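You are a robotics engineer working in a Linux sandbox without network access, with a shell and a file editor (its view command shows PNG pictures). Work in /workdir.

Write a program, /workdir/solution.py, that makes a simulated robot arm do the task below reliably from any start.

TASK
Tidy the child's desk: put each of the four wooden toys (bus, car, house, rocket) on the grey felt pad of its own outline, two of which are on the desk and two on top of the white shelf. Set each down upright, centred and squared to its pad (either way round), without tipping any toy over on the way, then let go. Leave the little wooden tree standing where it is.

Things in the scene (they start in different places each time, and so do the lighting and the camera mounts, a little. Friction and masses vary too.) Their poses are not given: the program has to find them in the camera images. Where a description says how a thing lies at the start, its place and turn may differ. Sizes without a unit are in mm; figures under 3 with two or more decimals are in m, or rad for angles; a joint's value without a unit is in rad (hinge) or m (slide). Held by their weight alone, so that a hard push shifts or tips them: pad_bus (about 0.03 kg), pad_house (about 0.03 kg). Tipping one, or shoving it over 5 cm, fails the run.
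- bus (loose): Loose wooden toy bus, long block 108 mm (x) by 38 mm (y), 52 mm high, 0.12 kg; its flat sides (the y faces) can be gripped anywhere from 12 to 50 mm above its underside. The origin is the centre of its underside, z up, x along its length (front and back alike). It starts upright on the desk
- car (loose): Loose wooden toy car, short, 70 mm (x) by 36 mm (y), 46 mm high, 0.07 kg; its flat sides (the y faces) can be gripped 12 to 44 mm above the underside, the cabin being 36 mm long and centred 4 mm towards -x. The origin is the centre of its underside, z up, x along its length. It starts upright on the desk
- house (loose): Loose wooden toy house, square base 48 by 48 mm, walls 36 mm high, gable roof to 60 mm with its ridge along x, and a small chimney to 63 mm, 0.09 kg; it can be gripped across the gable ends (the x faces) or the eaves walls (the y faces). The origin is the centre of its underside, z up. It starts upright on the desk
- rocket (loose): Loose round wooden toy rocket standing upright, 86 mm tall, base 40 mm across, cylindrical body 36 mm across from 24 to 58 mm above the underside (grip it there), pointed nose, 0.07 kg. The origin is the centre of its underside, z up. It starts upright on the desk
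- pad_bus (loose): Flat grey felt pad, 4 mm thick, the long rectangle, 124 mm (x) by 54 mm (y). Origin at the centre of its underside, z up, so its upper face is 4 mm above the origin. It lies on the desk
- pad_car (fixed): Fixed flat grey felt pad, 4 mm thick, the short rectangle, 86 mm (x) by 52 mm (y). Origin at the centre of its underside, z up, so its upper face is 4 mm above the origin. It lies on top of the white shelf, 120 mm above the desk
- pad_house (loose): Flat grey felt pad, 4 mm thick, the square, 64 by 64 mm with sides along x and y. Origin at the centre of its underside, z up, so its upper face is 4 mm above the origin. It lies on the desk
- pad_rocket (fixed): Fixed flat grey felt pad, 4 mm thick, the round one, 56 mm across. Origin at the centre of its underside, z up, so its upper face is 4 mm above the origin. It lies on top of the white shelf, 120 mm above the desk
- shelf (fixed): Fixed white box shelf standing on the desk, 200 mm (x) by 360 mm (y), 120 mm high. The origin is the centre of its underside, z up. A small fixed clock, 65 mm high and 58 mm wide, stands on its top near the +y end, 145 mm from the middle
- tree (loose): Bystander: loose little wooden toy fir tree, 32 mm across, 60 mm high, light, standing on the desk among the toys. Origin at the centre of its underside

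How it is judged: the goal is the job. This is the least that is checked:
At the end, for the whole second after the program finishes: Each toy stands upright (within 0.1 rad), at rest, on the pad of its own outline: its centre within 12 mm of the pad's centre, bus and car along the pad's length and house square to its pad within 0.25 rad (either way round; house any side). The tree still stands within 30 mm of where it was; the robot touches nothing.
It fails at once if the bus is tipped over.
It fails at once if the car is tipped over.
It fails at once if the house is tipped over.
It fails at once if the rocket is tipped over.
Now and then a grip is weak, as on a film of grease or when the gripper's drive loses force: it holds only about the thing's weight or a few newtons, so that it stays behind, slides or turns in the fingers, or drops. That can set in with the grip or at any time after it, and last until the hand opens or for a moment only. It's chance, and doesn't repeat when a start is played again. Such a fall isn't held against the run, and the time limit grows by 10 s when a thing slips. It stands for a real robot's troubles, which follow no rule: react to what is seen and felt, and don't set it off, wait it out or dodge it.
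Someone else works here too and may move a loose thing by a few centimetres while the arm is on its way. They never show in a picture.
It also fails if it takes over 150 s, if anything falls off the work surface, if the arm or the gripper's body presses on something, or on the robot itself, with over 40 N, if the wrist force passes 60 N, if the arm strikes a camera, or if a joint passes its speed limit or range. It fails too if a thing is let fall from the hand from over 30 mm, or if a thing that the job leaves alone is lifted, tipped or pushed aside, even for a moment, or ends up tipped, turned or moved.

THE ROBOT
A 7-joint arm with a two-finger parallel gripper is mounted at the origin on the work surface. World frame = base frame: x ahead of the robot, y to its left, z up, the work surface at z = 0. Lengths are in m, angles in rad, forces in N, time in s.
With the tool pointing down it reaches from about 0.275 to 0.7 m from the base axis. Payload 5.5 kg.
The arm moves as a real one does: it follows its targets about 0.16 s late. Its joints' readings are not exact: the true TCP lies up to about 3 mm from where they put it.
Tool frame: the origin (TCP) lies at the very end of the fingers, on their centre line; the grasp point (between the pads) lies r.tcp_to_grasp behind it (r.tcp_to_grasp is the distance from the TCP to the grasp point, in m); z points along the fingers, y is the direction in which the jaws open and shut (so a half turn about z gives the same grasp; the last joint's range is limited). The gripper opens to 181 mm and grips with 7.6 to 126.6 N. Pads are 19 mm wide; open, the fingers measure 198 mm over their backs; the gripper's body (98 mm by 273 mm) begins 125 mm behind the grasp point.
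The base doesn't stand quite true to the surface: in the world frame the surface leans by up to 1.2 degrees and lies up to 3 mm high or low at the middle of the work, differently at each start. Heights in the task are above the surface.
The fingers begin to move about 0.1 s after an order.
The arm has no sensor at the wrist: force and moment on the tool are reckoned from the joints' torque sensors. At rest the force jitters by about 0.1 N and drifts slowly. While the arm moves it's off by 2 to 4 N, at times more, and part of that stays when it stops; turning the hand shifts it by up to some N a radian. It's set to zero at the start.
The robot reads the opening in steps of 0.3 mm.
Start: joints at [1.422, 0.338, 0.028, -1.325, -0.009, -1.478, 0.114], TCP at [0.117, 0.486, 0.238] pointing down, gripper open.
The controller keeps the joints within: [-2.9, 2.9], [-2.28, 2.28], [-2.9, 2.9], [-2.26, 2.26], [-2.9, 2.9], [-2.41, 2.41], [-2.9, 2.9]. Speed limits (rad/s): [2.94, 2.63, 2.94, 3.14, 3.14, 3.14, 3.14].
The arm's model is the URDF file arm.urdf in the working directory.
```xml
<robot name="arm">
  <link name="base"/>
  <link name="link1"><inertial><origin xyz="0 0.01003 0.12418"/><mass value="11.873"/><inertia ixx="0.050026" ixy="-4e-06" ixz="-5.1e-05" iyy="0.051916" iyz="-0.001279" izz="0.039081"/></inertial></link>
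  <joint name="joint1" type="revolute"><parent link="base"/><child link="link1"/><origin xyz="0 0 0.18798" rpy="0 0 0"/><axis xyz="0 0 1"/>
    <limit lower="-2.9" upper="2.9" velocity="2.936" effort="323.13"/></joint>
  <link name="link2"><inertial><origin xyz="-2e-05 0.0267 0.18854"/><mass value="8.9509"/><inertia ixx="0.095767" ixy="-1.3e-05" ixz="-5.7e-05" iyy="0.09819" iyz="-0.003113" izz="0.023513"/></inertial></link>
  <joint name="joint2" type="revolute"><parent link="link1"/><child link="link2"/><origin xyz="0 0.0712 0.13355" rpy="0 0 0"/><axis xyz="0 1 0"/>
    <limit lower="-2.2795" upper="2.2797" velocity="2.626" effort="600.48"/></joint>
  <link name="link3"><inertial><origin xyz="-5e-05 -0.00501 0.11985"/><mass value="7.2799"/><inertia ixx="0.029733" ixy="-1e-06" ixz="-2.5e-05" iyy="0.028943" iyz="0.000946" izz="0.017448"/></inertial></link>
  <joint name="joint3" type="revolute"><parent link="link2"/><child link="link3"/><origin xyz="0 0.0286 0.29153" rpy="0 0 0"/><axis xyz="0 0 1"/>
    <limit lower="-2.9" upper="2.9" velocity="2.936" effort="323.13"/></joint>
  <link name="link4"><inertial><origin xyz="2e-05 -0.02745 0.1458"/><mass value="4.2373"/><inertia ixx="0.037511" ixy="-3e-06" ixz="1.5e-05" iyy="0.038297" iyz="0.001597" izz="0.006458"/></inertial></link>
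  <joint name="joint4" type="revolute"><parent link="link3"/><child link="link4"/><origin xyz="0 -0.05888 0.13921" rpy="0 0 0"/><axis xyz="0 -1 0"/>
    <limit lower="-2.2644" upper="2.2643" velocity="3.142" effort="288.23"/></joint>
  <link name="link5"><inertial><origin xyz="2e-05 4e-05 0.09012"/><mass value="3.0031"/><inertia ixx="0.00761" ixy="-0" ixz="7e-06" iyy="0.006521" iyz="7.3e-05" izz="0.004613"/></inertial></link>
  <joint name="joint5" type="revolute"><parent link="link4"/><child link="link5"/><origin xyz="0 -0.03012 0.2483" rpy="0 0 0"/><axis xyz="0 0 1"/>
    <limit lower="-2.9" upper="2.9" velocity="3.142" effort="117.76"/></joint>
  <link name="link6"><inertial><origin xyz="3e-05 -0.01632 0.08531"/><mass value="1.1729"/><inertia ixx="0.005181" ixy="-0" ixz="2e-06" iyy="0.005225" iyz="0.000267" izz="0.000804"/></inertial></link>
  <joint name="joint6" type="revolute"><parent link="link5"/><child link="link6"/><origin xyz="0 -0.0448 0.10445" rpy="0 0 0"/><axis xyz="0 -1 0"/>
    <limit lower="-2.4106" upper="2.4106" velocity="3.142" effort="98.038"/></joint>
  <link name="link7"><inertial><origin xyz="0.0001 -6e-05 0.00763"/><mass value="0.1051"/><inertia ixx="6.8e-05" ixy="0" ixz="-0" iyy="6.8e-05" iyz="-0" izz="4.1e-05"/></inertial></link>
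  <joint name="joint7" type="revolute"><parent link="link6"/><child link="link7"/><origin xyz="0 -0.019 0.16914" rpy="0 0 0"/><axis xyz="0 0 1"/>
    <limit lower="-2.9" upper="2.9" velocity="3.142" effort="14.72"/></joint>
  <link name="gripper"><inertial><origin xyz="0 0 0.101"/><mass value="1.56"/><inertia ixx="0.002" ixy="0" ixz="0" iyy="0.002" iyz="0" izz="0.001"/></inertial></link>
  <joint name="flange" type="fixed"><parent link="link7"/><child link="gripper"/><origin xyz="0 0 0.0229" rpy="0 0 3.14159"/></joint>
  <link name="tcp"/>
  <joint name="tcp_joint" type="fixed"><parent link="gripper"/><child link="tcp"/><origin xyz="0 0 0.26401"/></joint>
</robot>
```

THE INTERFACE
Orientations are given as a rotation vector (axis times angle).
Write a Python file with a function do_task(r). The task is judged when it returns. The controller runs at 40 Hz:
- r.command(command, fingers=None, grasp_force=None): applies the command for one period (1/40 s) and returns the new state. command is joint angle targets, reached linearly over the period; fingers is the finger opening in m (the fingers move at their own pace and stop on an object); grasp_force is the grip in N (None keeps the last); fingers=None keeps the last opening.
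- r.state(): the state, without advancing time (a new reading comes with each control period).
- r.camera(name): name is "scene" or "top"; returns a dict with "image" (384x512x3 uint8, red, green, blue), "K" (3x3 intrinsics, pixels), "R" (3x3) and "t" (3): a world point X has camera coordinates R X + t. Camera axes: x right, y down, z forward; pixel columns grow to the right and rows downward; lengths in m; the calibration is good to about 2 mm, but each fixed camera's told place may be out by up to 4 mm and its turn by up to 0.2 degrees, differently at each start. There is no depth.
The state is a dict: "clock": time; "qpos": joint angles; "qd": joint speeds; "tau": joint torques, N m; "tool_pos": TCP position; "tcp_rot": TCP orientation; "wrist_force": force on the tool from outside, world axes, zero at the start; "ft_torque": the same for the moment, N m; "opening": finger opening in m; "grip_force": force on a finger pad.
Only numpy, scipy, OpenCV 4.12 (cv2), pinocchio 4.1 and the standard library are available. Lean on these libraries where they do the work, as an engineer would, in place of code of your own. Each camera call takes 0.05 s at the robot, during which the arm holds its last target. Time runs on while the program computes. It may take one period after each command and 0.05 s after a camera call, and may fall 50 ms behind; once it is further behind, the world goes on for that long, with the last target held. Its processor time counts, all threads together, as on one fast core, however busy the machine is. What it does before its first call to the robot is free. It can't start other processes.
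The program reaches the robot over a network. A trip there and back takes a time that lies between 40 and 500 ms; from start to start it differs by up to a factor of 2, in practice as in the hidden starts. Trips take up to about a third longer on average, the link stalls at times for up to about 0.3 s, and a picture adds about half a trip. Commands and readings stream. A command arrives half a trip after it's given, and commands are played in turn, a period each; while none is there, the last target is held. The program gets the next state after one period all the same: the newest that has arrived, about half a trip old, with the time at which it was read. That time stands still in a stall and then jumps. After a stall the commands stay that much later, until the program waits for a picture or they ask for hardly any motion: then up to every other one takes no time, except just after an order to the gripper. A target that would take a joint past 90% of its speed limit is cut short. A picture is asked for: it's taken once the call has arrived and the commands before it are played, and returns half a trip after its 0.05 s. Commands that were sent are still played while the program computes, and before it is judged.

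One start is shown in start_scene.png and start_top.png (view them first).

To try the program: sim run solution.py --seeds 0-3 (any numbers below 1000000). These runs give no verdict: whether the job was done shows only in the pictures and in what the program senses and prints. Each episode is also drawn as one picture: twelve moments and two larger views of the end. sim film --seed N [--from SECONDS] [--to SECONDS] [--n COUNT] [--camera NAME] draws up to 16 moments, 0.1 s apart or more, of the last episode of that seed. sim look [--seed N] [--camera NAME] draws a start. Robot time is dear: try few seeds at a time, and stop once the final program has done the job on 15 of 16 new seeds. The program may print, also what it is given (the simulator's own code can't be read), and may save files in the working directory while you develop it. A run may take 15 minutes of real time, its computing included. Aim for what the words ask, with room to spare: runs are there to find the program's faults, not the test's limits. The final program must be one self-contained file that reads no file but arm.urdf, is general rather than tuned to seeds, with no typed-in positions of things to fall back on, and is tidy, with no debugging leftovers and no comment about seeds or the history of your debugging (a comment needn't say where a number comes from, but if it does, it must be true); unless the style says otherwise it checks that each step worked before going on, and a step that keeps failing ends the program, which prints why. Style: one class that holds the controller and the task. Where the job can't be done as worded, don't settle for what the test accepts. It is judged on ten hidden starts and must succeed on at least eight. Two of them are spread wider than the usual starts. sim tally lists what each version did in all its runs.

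View /workdir/start_scene.png

View /workdir/start_top.png

```bash
cd /workdir; ls -la; sim --help; sim run --help; sim look --help; nproc; python3 -V
```

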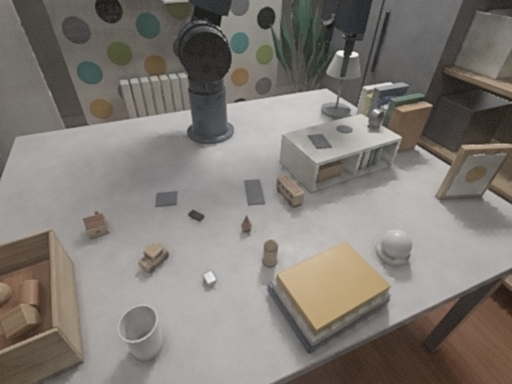

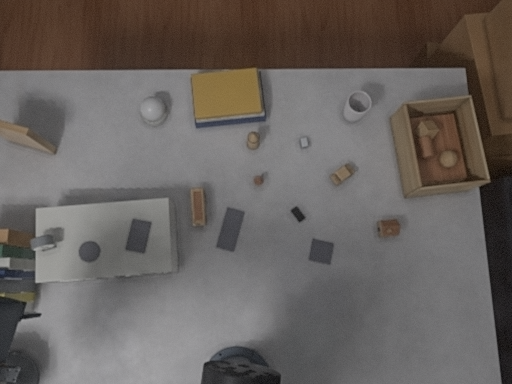

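```text
total 520
drwxr-xr-x  3 agent agent   4096 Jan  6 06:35 .
drwxr-xr-x 23 root  root    4096 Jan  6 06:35 ..
-rw-r--r--  1 agent agent   3493 Jan  1  1970 arm.urdf
drwxr-xr-x  2 agent agent   4096 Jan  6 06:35 pics
-rw-r--r--  1 agent agent 265614 Jan  1  1970 start_scene.png
-rw-r--r--  1 agent agent 247346 Jan  1  1970 start_top.png
usage: sim [-h] {run,look,film,tally} ...

positional arguments:
  {run,look,film,tally}

options:
  -h, --help            show this help message and exit
usage: sim run [-h] [--seeds SEEDS] [--film] program

positional arguments:
  program

options:
  -h, --help     show this help message and exit
  --seeds SEEDS
  --film
usage: sim look [-h] [--seed SEED] [--camera CAMERA]

options:
  -h, --help       show this help message and exit
  --seed SEED
  --camera CAMERA
4
Python 3.13.15
```

```bash
cd /workdir; sim film --help; sim tally; for s in 0 1 2; do time sim look --seed $s; done; ls pics; cat arm.urdf | head -5
```

```text
usage: sim film [-h] [--seed SEED] [--from START] [--to STOP] [--n N]
                [--camera CAMERA]

options:
  -h, --help       show this help message and exit
  --seed SEED
  --from START
  --to STOP
  --n N
  --camera CAMERA
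no runs yet
picture: /workdir/pics/look_1.png
picture: /workdir/pics/look_2.png
picture: /workdir/pics/look_3.png
look_1.png
look_2.png
look_3.png
<robot name="arm">
  <link name="base"/>
  <link name="link1"><inertial><origin xyz="0 0.01003 0.12418"/><mass value="11.873"/><inertia ixx="0.050026" ixy="-4e-06" ixz="-5.1e-05" iyy="0.051916" iyz="-0.001279" izz="0.039081"/></inertial></link>
  <joint name="joint1" type="revolute"><parent link="base"/><child link="link1"/><origin xyz="0 0 0.18798" rpy="0 0 0"/><axis xyz="0 0 1"/>
    <limit lower="-2.9" upper="2.9" velocity="2.936" effort="323.13"/></joint>

real	0m1.386s
user	0m0.016s
sys	0m0.013s

real	0m1.236s
user	0m0.024s
sys	0m0.004s

real	0m1.184s
user	0m0.023s
sys	0m0.004s
```

View /workdir/pics/look_1.png

View /workdir/pics/look_2.png

```bash
cd /workdir; python3 -c "
import cv2
print(cv2.imread('pics/look_1.png').shape)
import pinocchio, scipy; print(scipy.__version__)
import matplotlib"; which gcc
```

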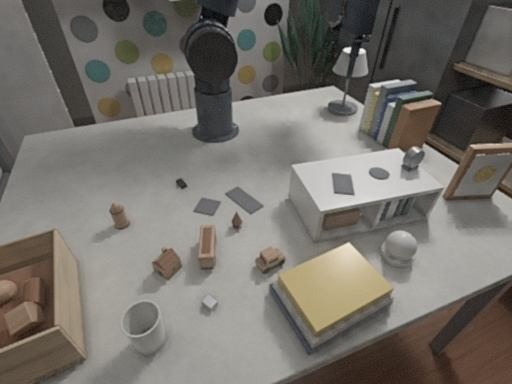

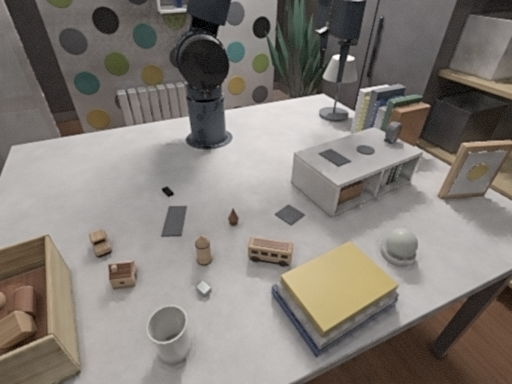

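```text
(384, 512, 3)
1.16.1
Traceback (most recent call last):
  File "<string>", line 5, in <module>
    import matplotlib
ModuleNotFoundError: No module named 'matplotlib'
which: no gcc in (/usr/local/sbin:/usr/local/bin:/usr/sbin:/usr/bin:/sbin:/bin)
```

```bash
cd /workdir; mkdir -p dev/looks dev/data; for s in $(seq 0 39); do for c in scene top; do p=$(sim look --seed $s --camera $c | awk '{print $2}'); mv $p dev/looks/${s}_$c.png; done; done
cat > dev/probe.py <<'E'
import numpy as np, pickle, time
def do_task(r):
    s=r.state(); print({k:np.round(v,4) for k,v in s.items()}); print(r.tcp_to_grasp, [a for a in dir(r) if not a.startswith('_')])
    out=[]
    for i in range(3):
        for n in ('scene','top'):
            c=r.camera(n); out.append((n,c)); print(n,r.state()['clock'])
    for n,c in out[:2]: print(n,c['K'],c['R'],c['t'],-c['R'].T@c['t'], c.keys())
    q=np.array(s['qpos'])
    for i in range(10): print(r.command(q)['clock'],end=' ')
    pickle.dump(out,open('dev/data/probe_%d.pkl'%(time.time()*1000),'wb'))
E
sim run dev/probe.py --seeds 0-1; ls dev/data
python3 -c "
import cv2,numpy as np
ims=[cv2.imread(f'dev/looks/{s}_top.png') for s in range(12)]
cv2.imwrite('dev/m.png',np.vstack([np.hstack(ims[i:i+3]) for i in range(0,12,3)]))"
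```

View /workdir/dev/m.png

```text
seed 0: ran (2.63 s)
  peaks (forces smoothed over 0.04 s; joint_speed as a share of its limit): {'wrist_N': 0.04, 'joint_speed': 0.0}
  printed:
    {'clock': np.float64(0.0), 'qpos': array([ 1.4218,  0.3387,  0.0281, -1.3255, -0.0092, -1.4785,  0.1141]), 'qd': array([-0.0008, -0.0003, -0.0006, -0.    ,  0.0003,  0.0012,  0.0001]), 'tau': array([ 3.25000e-02, -5.59448e+01, -3.52220e+00,  3.44462e+01,
           -2.36510e+00, -7.73000e-02,  9.20000e-03]), 'tool_pos': array([0.1167, 0.4859, 0.238 ]), 'tcp_rot': array([ 2.4668e+00,  1.9444e+00, -1.3000e-03]), 'wrist_force': array([0., 0., 0.]), 'ft_torque': array([-0.003 , -0.0019, -0.0045]), 'grip_force': np.float64(0.0), 'opening': np.float64(0.1809)}
    0.0115 ['PlanningError', 'camera', 'command', 'state', 'tcp_to_grasp']
    scene 0.1333
    top 0.3
    scene 0.475
    top 0.6417
    scene 0.8167
    top 0.9917
    scene [[299.84407971   0.         251.39669309]
     [  0.         299.84407971 189.44873269]
     [  0.           0.           1.        ]] [[ 0.36840898  0.92956306  0.01368729]
     [ 0.59659553 -0.22510305 -0.77032616]
     [-0.71298569  0.29196085 -0.63750315]] [-0.15317745 -0.24197577  1.27949092] [ 1.11305233 -0.28564265  0.63137581] dict_keys(['image', 'K', 'R', 't'])
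    top [[444.64648991   0.         250.17455441]
     [  0.         444.64648991 193.02716903]
     [  0.           0.           1.        ]] [[-0.02241693 -0.99966191 -0.01317377]
     [-0.97663638  0.02471379 -0.21347272]
     [ 0.21372612  0.00808058 -0.9768602 ]] [-0.03972605  0.5291473   1.2106397 ] [ 0.25714864 -0.06257252  1.29506091] dict_keys(['image', 'K', 'R', 't'])
    1.0167 1.0417 1.0667 1.0917 1.1167 1.1417 1.1667 1.1917 1.2167 1.2417 
seed 1: ran (2.53 s)
  peaks (forces smoothed over 0.04 s; joint_speed as a share of its limit): {'wrist_N': 0.06, 'joint_speed': 0.0}
  printed:
    {'clock': np.float64(0.0), 'qpos': array([ 1.4218,  0.3387,  0.0281, -1.3255, -0.0092, -1.4785,  0.1141]), 'qd': array([-0.0008,  0.0001,  0.0009,  0.0007,  0.0005,  0.0008,  0.0002]), 'tau': array([-9.92800e-01, -5.48278e+01, -3.76010e+00,  2.57499e+01,
           -2.46730e+00,  3.60000e-03,  9.10000e-03]), 'tool_pos': array([0.1167, 0.4859, 0.238 ]), 'tcp_rot': array([ 2.4668e+00,  1.9444e+00, -1.3000e-03]), 'wrist_force': array([0., 0., 0.]), 'ft_torque': array([ 0.0044, -0.0101,  0.003 ]), 'grip_force': np.float64(0.0), 'opening': np.float64(0.1809)}
    0.0115 ['PlanningError', 'camera', 'command', 'state', 'tcp_to_grasp']
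    scene 0.125
    top 0.275
    scene 0.4333
    top 0.5833
    scene 0.7417
    top 0.9
    scene [[299.84407971   0.         251.39669309]
     [  0.         299.84407971 189.44873269]
     [  0.           0.           1.        ]] [[ 4.05085049e-01  9.14278874e-01 -4.93153552e-04]
     [ 5.45315302e-01 -2.42043046e-01 -8.02525006e-01]
     [-7.33851023e-01  3.24821957e-01 -5.96618279e-01]] [-0.18099927 -0.21614866  1.27182607] [ 1.12452013 -0.29995051  0.58524071] dict_keys(['image', 'K', 'R', 't'])
    top [[444.64648991   0.         250.17455441]
     [  0.         444.64648991 193.02716903]
     [  0.           0.           1.        ]] [[-0.03844336 -0.99923891 -0.00661077]
     [-0.97804391  0.03898232 -0.20472051]
     [ 0.2048224  -0.00140452 -0.97879815]] [-0.01801465  0.52923093  1.23729784] [ 0.26349223 -0.03689378  1.31929017] dict_keys(['image', 'K', 'R', 't'])
    0.925 0.95 0.975 1.0 1.025 1.05 1.075 1.1 1.125 1.15 
seed 0 drawn, picture: /workdir/pics/film_2_0.png
seed 1 drawn, picture: /workdir/pics/film_2_1.png
2 run
probe_1799217443377.pkl
probe_1799217443433.pkl
```

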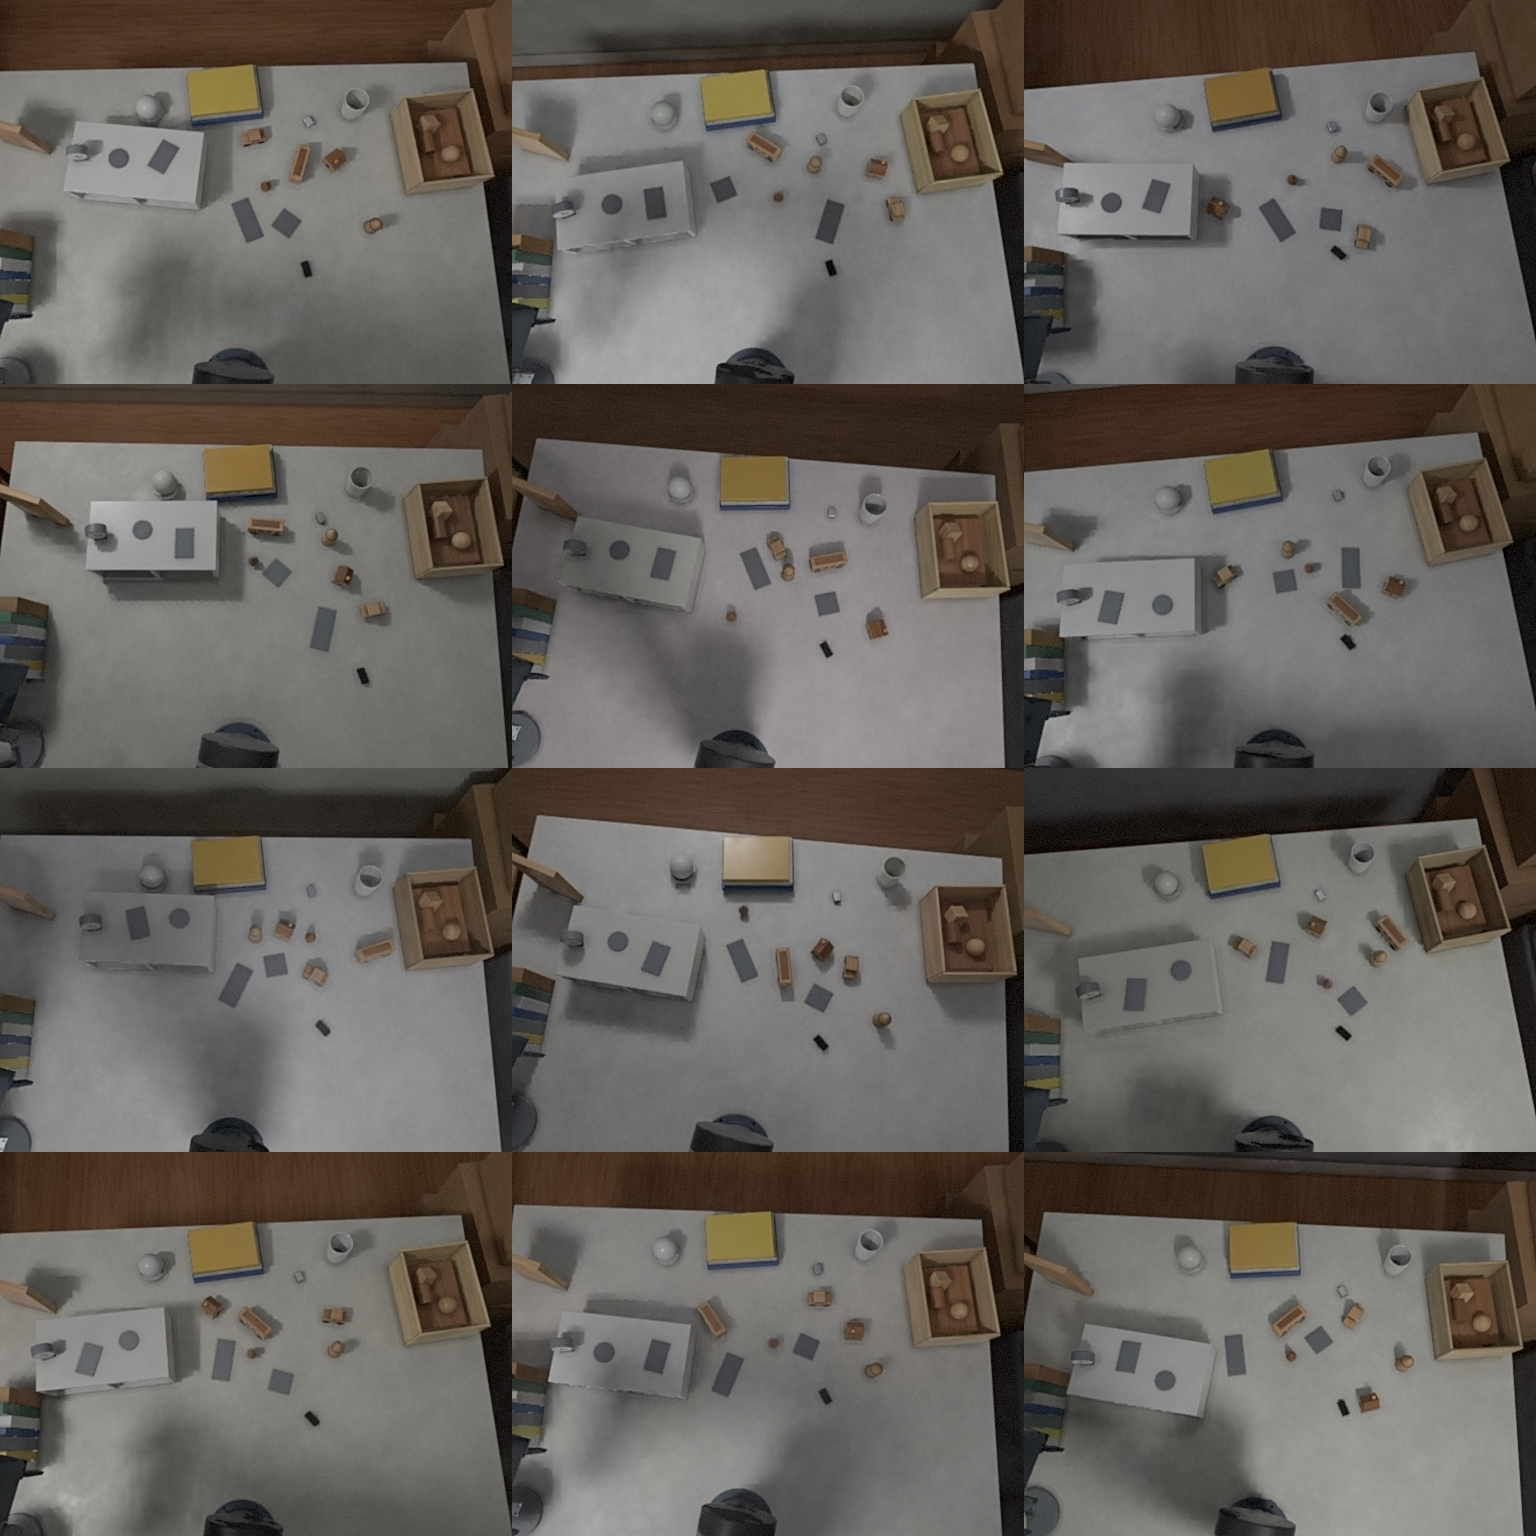

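```bash
cd /workdir; python3 -c "
import cv2,numpy as np
rows=[]
for s in (0,1,4):
    a=cv2.imread(f'dev/looks/{s}_top.png')[110:270,190:420]; b=cv2.imread(f'dev/looks/{s}_scene.png')[150:310,80:310]
    rows.append(np.hstack([cv2.resize(x,None,fx=4,fy=4,interpolation=cv2.INTER_CUBIC) for x in (a,b)]))
cv2.imwrite('dev/m.png',np.vstack(rows))"
```

View /workdir/dev/m.png

View /workdir/pics/film_2_0.png

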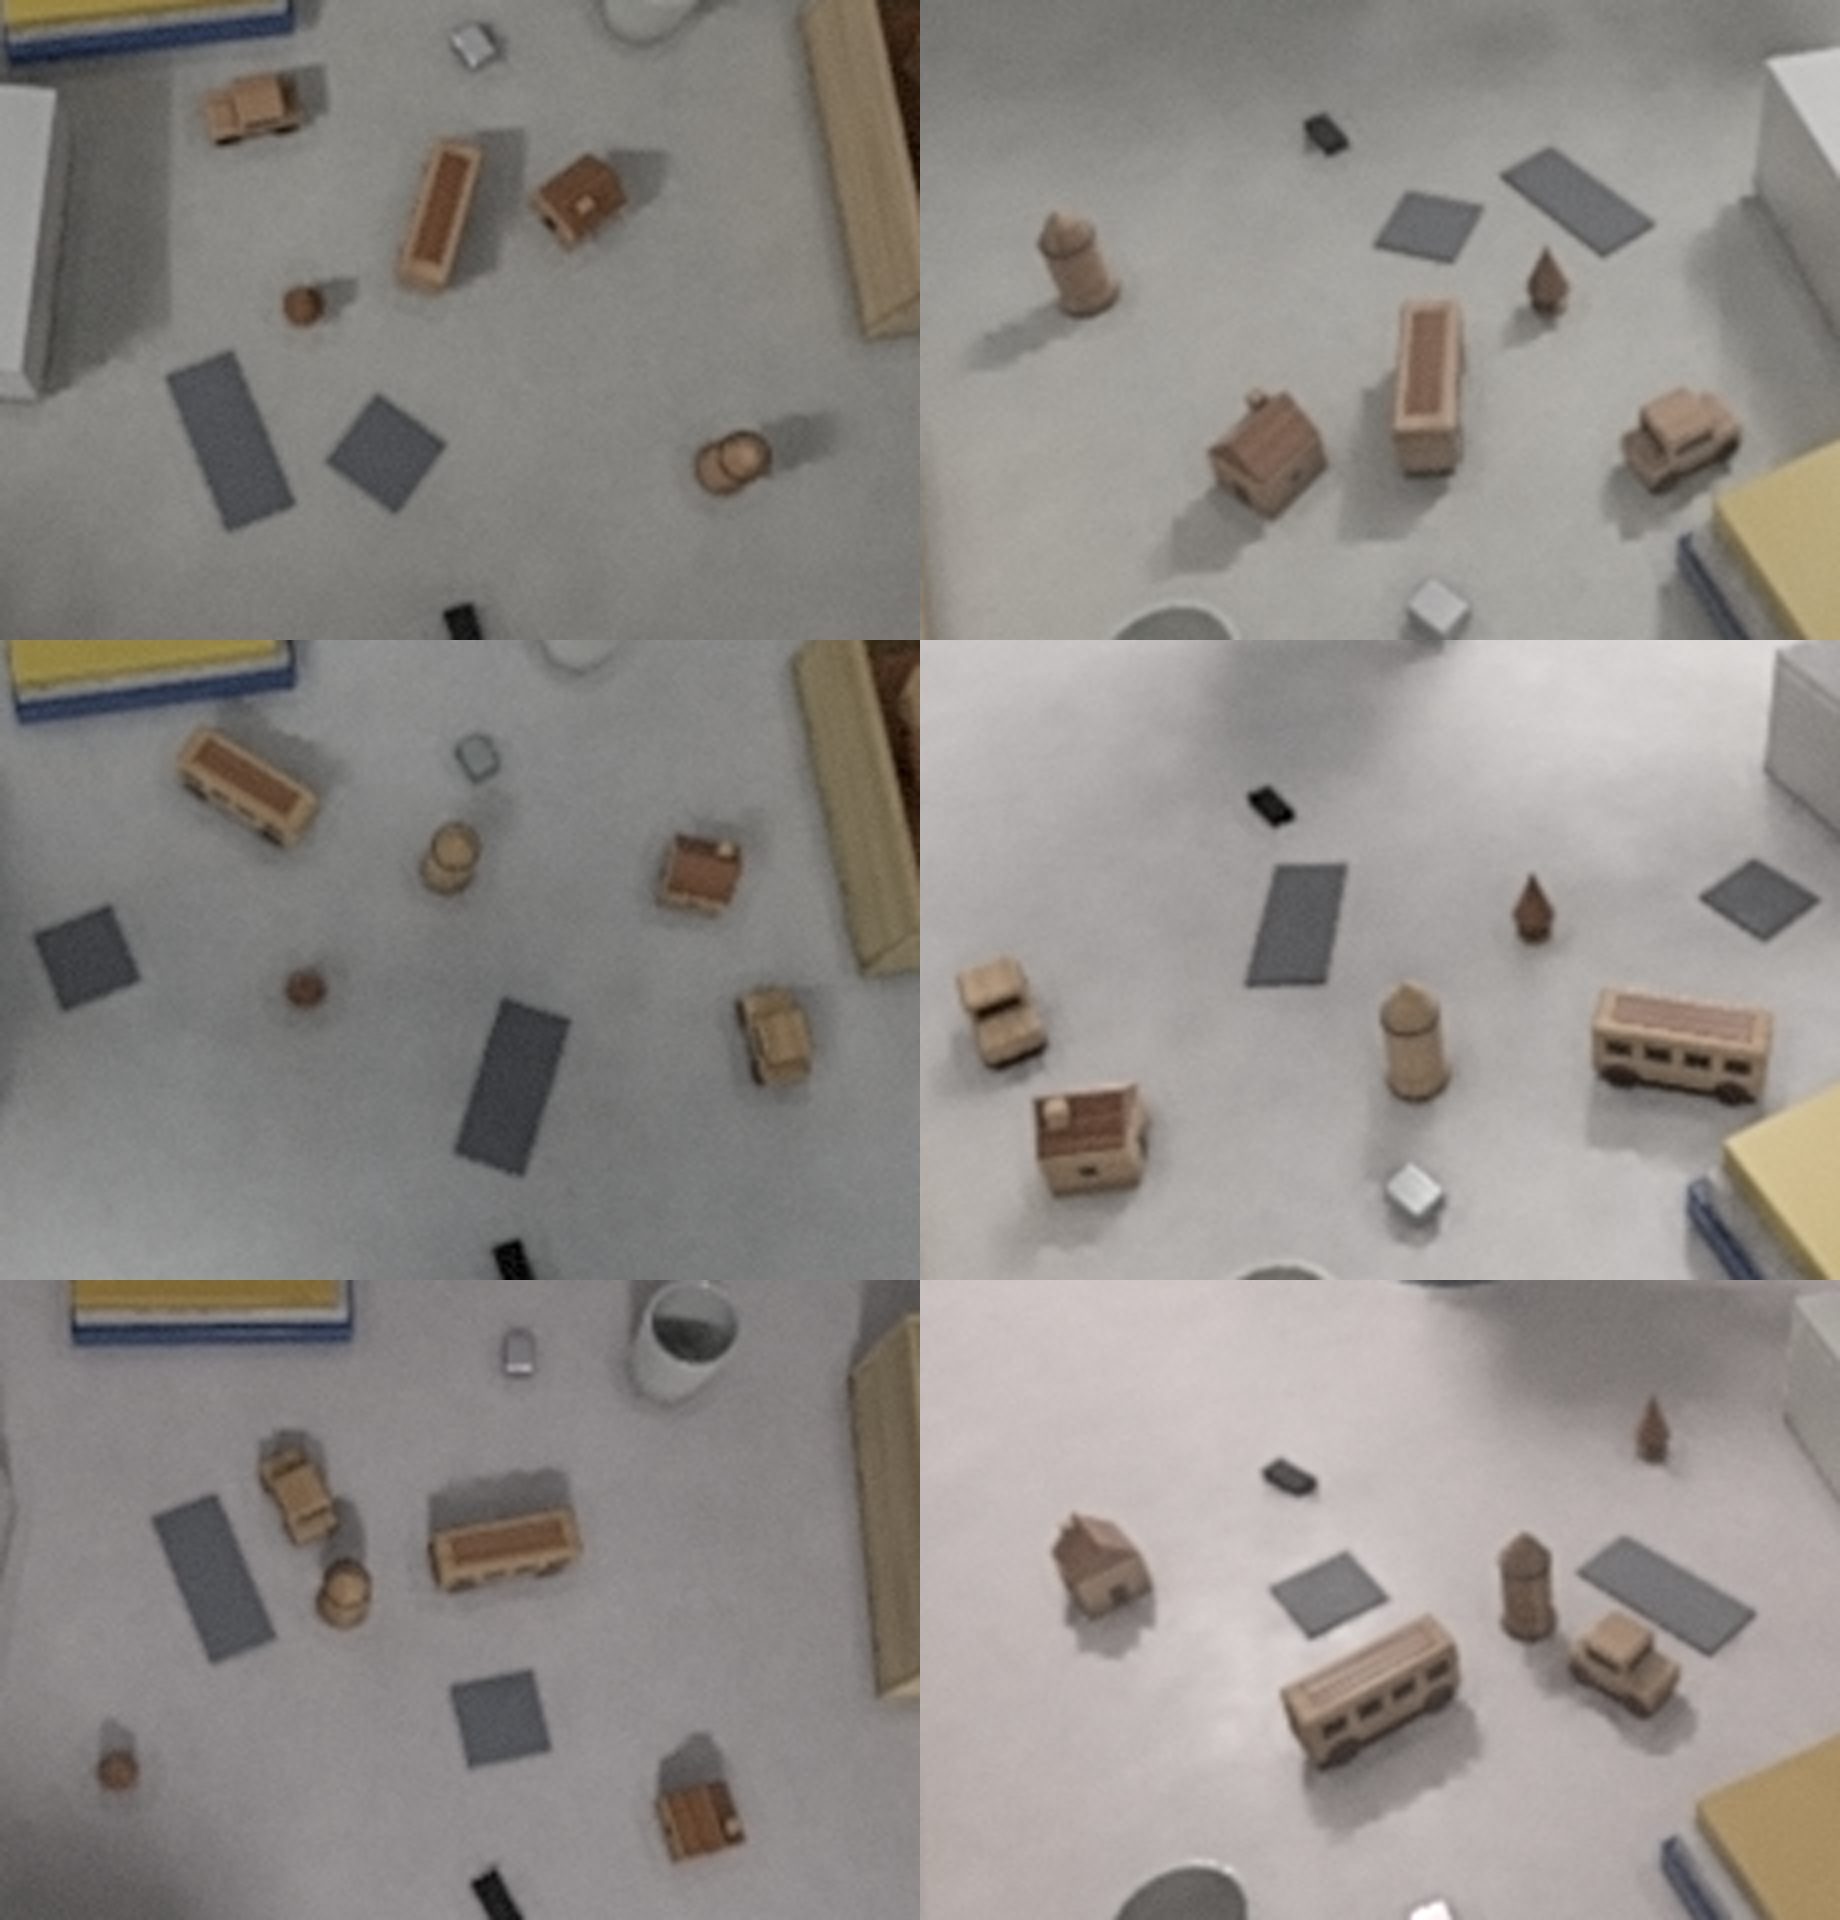

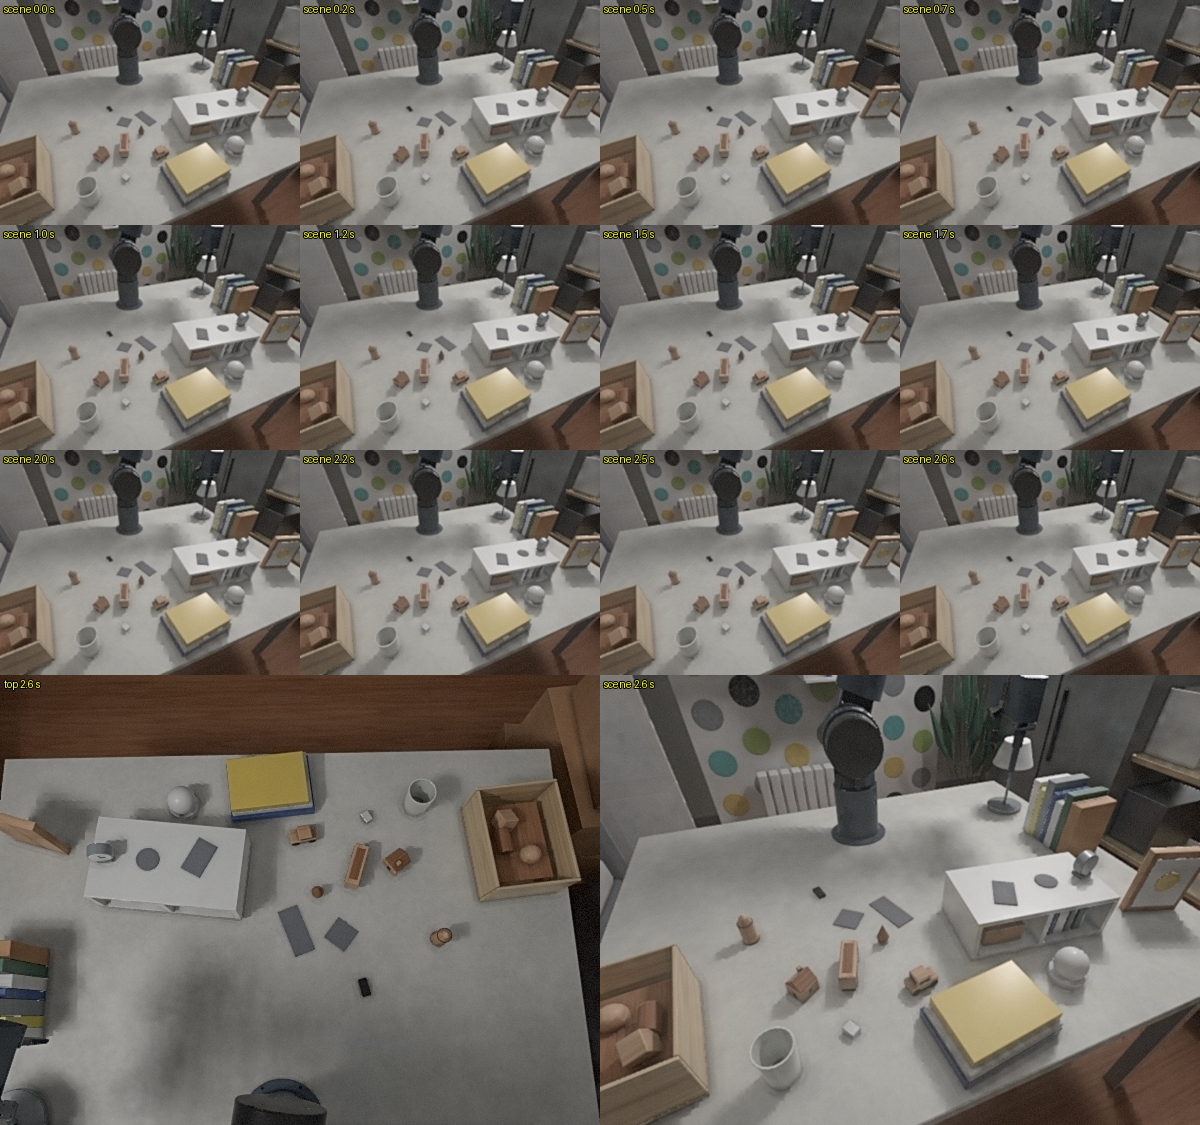

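```bash
cd /workdir; cat > dev/snap.py <<'E'
import numpy as np, pickle, time
def do_task(r):
    out=[(n,r.camera(n)) for i in range(2) for n in ('scene','top')]
    pickle.dump(out,open('dev/data/probe_%d.pkl'%(time.time_ns()),'wb'))
E
sim run dev/snap.py --seeds 2-15 | grep ran
cat > dev/index.py <<'E'
import glob,pickle,cv2,numpy as np,os
L={s:cv2.imread(f'dev/looks/{s}_top.png')[...,::-1].astype(float) for s in range(40)}
for f in glob.glob('dev/data/probe_*'):
    d=pickle.load(open(f,'rb')); im=d[1][1]['image']
    e={s:np.abs(im-L[s]).mean() for s in L}; s=min(e,key=e.get); print(s,e[s],np.std(d[1][1]['image']-d[3][1]['image'].astype(float)))
    os.rename(f,f'dev/data/s{s}.pkl')
E
python3 dev/index.py
cat > dev/v.py <<'E'
import pickle,cv2,numpy as np
rows=[]
for s in (2,6,7):
    d=pickle.load(open(f'dev/data/s{s}.pkl','rb'))
    row=[]
    for n,sl in (('top',np.s_[110:270,190:420]),('scene',np.s_[150:310,80:310])):
        im=np.mean([c['image'] for m,c in d if m==n],0).astype(np.float32)
        ch=(im[...,0]-im[...,2])/(im[...,0]+im[...,2]+1)
        g=np.clip(ch*600+60,0,255)
        row.append(np.vstack([im[sl][...,::-1],np.dstack([g[sl]]*3)]))
    rows.append(np.hstack(row))
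cv2.imwrite('dev/m.png',cv2.resize(np.hstack([np.vstack(rows[:2])]),None,fx=3,fy=3,interpolation=cv2.INTER_NEAREST))
E
python3 dev/v.py
```

View /workdir/dev/m.png

```text
seed 2: ran (1.93 s)
seed 3: ran (2.01 s)
seed 4: ran (1.83 s)
seed 5: ran (1.99 s)
seed 6: ran (2.13 s)
seed 7: ran (1.95 s)
seed 8: ran (1.85 s)
seed 9: ran (1.84 s)
seed 10: ran (1.87 s)
seed 11: ran (1.91 s)
seed 12: ran (1.86 s)
seed 13: ran (1.92 s)
seed 14: ran (2.03 s)
seed 15: ran (1.84 s)
13 2.517847696940104 3.3429327946802085
0 2.382573445638021 3.181645126164103
1 2.284423828125 3.0977060362894013
6 2.4174702962239585 3.241834285015111
3 2.3854607476128473 3.1607521632080373
11 2.489774915907118 3.386755261567606
14 2.6538628472222223 3.6513371970919613
2 2.5342949761284723 3.4308694495690713
9 2.4739193386501737 3.3228784735197543
12 2.4181942409939237 3.2382462710726405
10 2.5133175320095487 3.405240923137349
15 2.366270277235243 3.1536764732527383
4 2.523712158203125 3.404652566379856
7 2.42266845703125 3.245254808725311
8 2.691862318250868 3.769323804751687
5 2.58164299858941 3.4872057352550985
[ WARN:0@0.025] global loadsave.cpp:1063 imwrite_ Unsupported depth image for selected encoder is fallbacked to CV_8U.
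```

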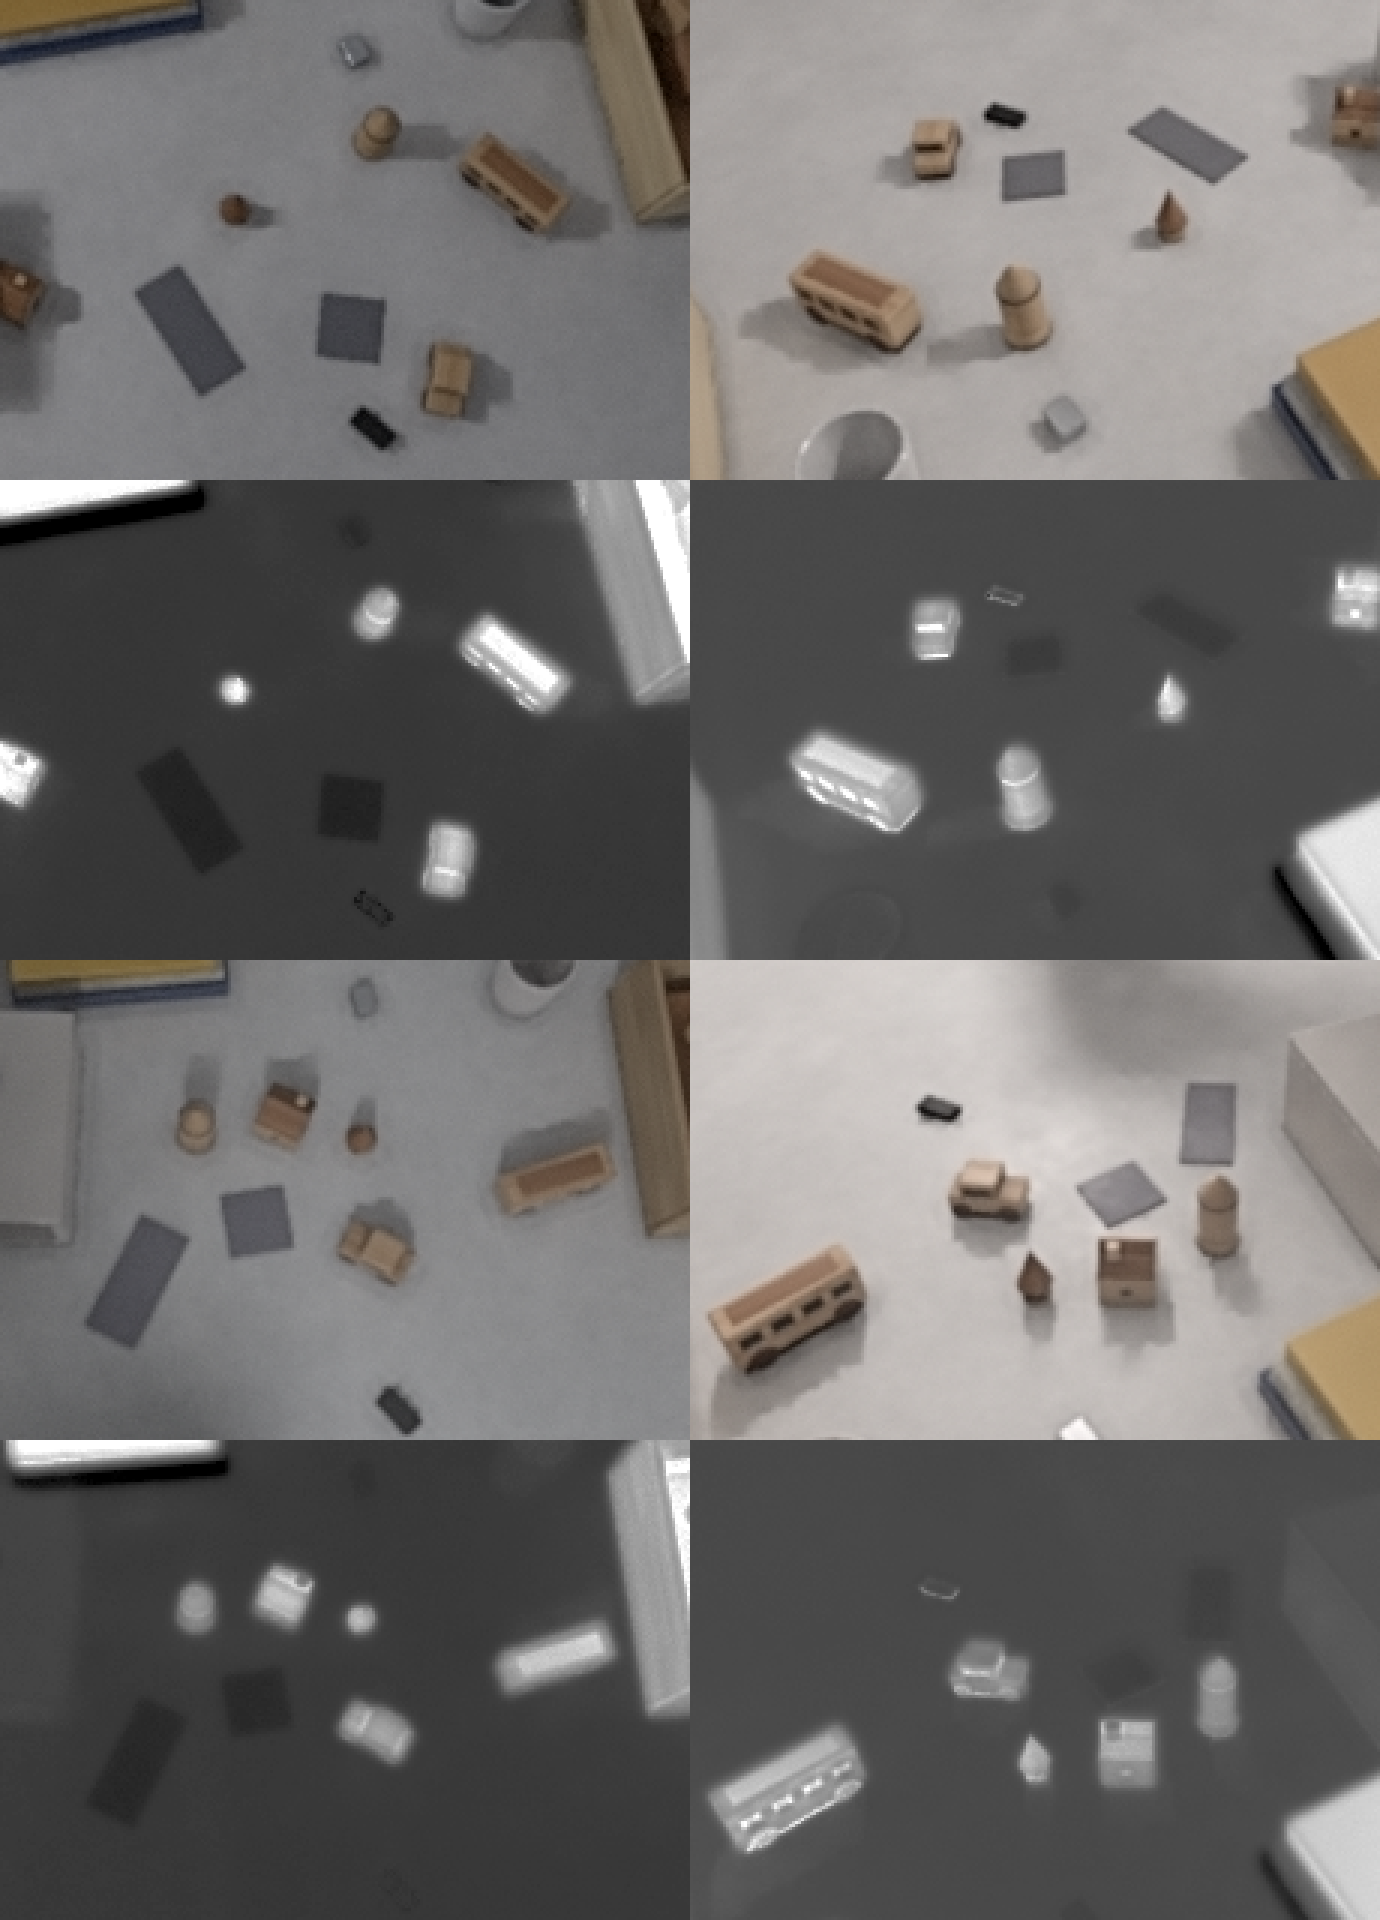

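```bash
cd /workdir; cat > dev/v.py <<'E'
import pickle,cv2,numpy as np
tiles=[]
for s in (1,2,6,7,9,12,13):
    d=pickle.load(open(f'dev/data/s{s}.pkl','rb'))
    im=np.mean([c['image'] for m,c in d if m=='scene'],0).astype(np.float32)
    ch=(im[...,0]-im[...,2])/(im[...,0]+im[...,2]+1); ch-=np.median(ch[150:300,80:300])
    n,l,st,ce=cv2.connectedComponentsWithStats((ch>0.06).astype(np.uint8))
    row=[]
    for i in np.argsort(-st[:,4]):
        x,y=ce[i].astype(int)
        if 60<st[i,4]<1400 and 60<x<320 and 150<y<310 and len(row)<5: row.append(cv2.resize(im[y-27:y+27,x-27:x+27,::-1],None,fx=5,fy=5,interpolation=cv2.INTER_LANCZOS4))
    while len(row)<5: row.append(row[0]*0)
    tiles.append(np.hstack(row))
cv2.imwrite('dev/m.png',np.clip(np.vstack(tiles)*1.15,0,255).astype(np.uint8))
E
python3 dev/v.py
```

View /workdir/dev/m.png

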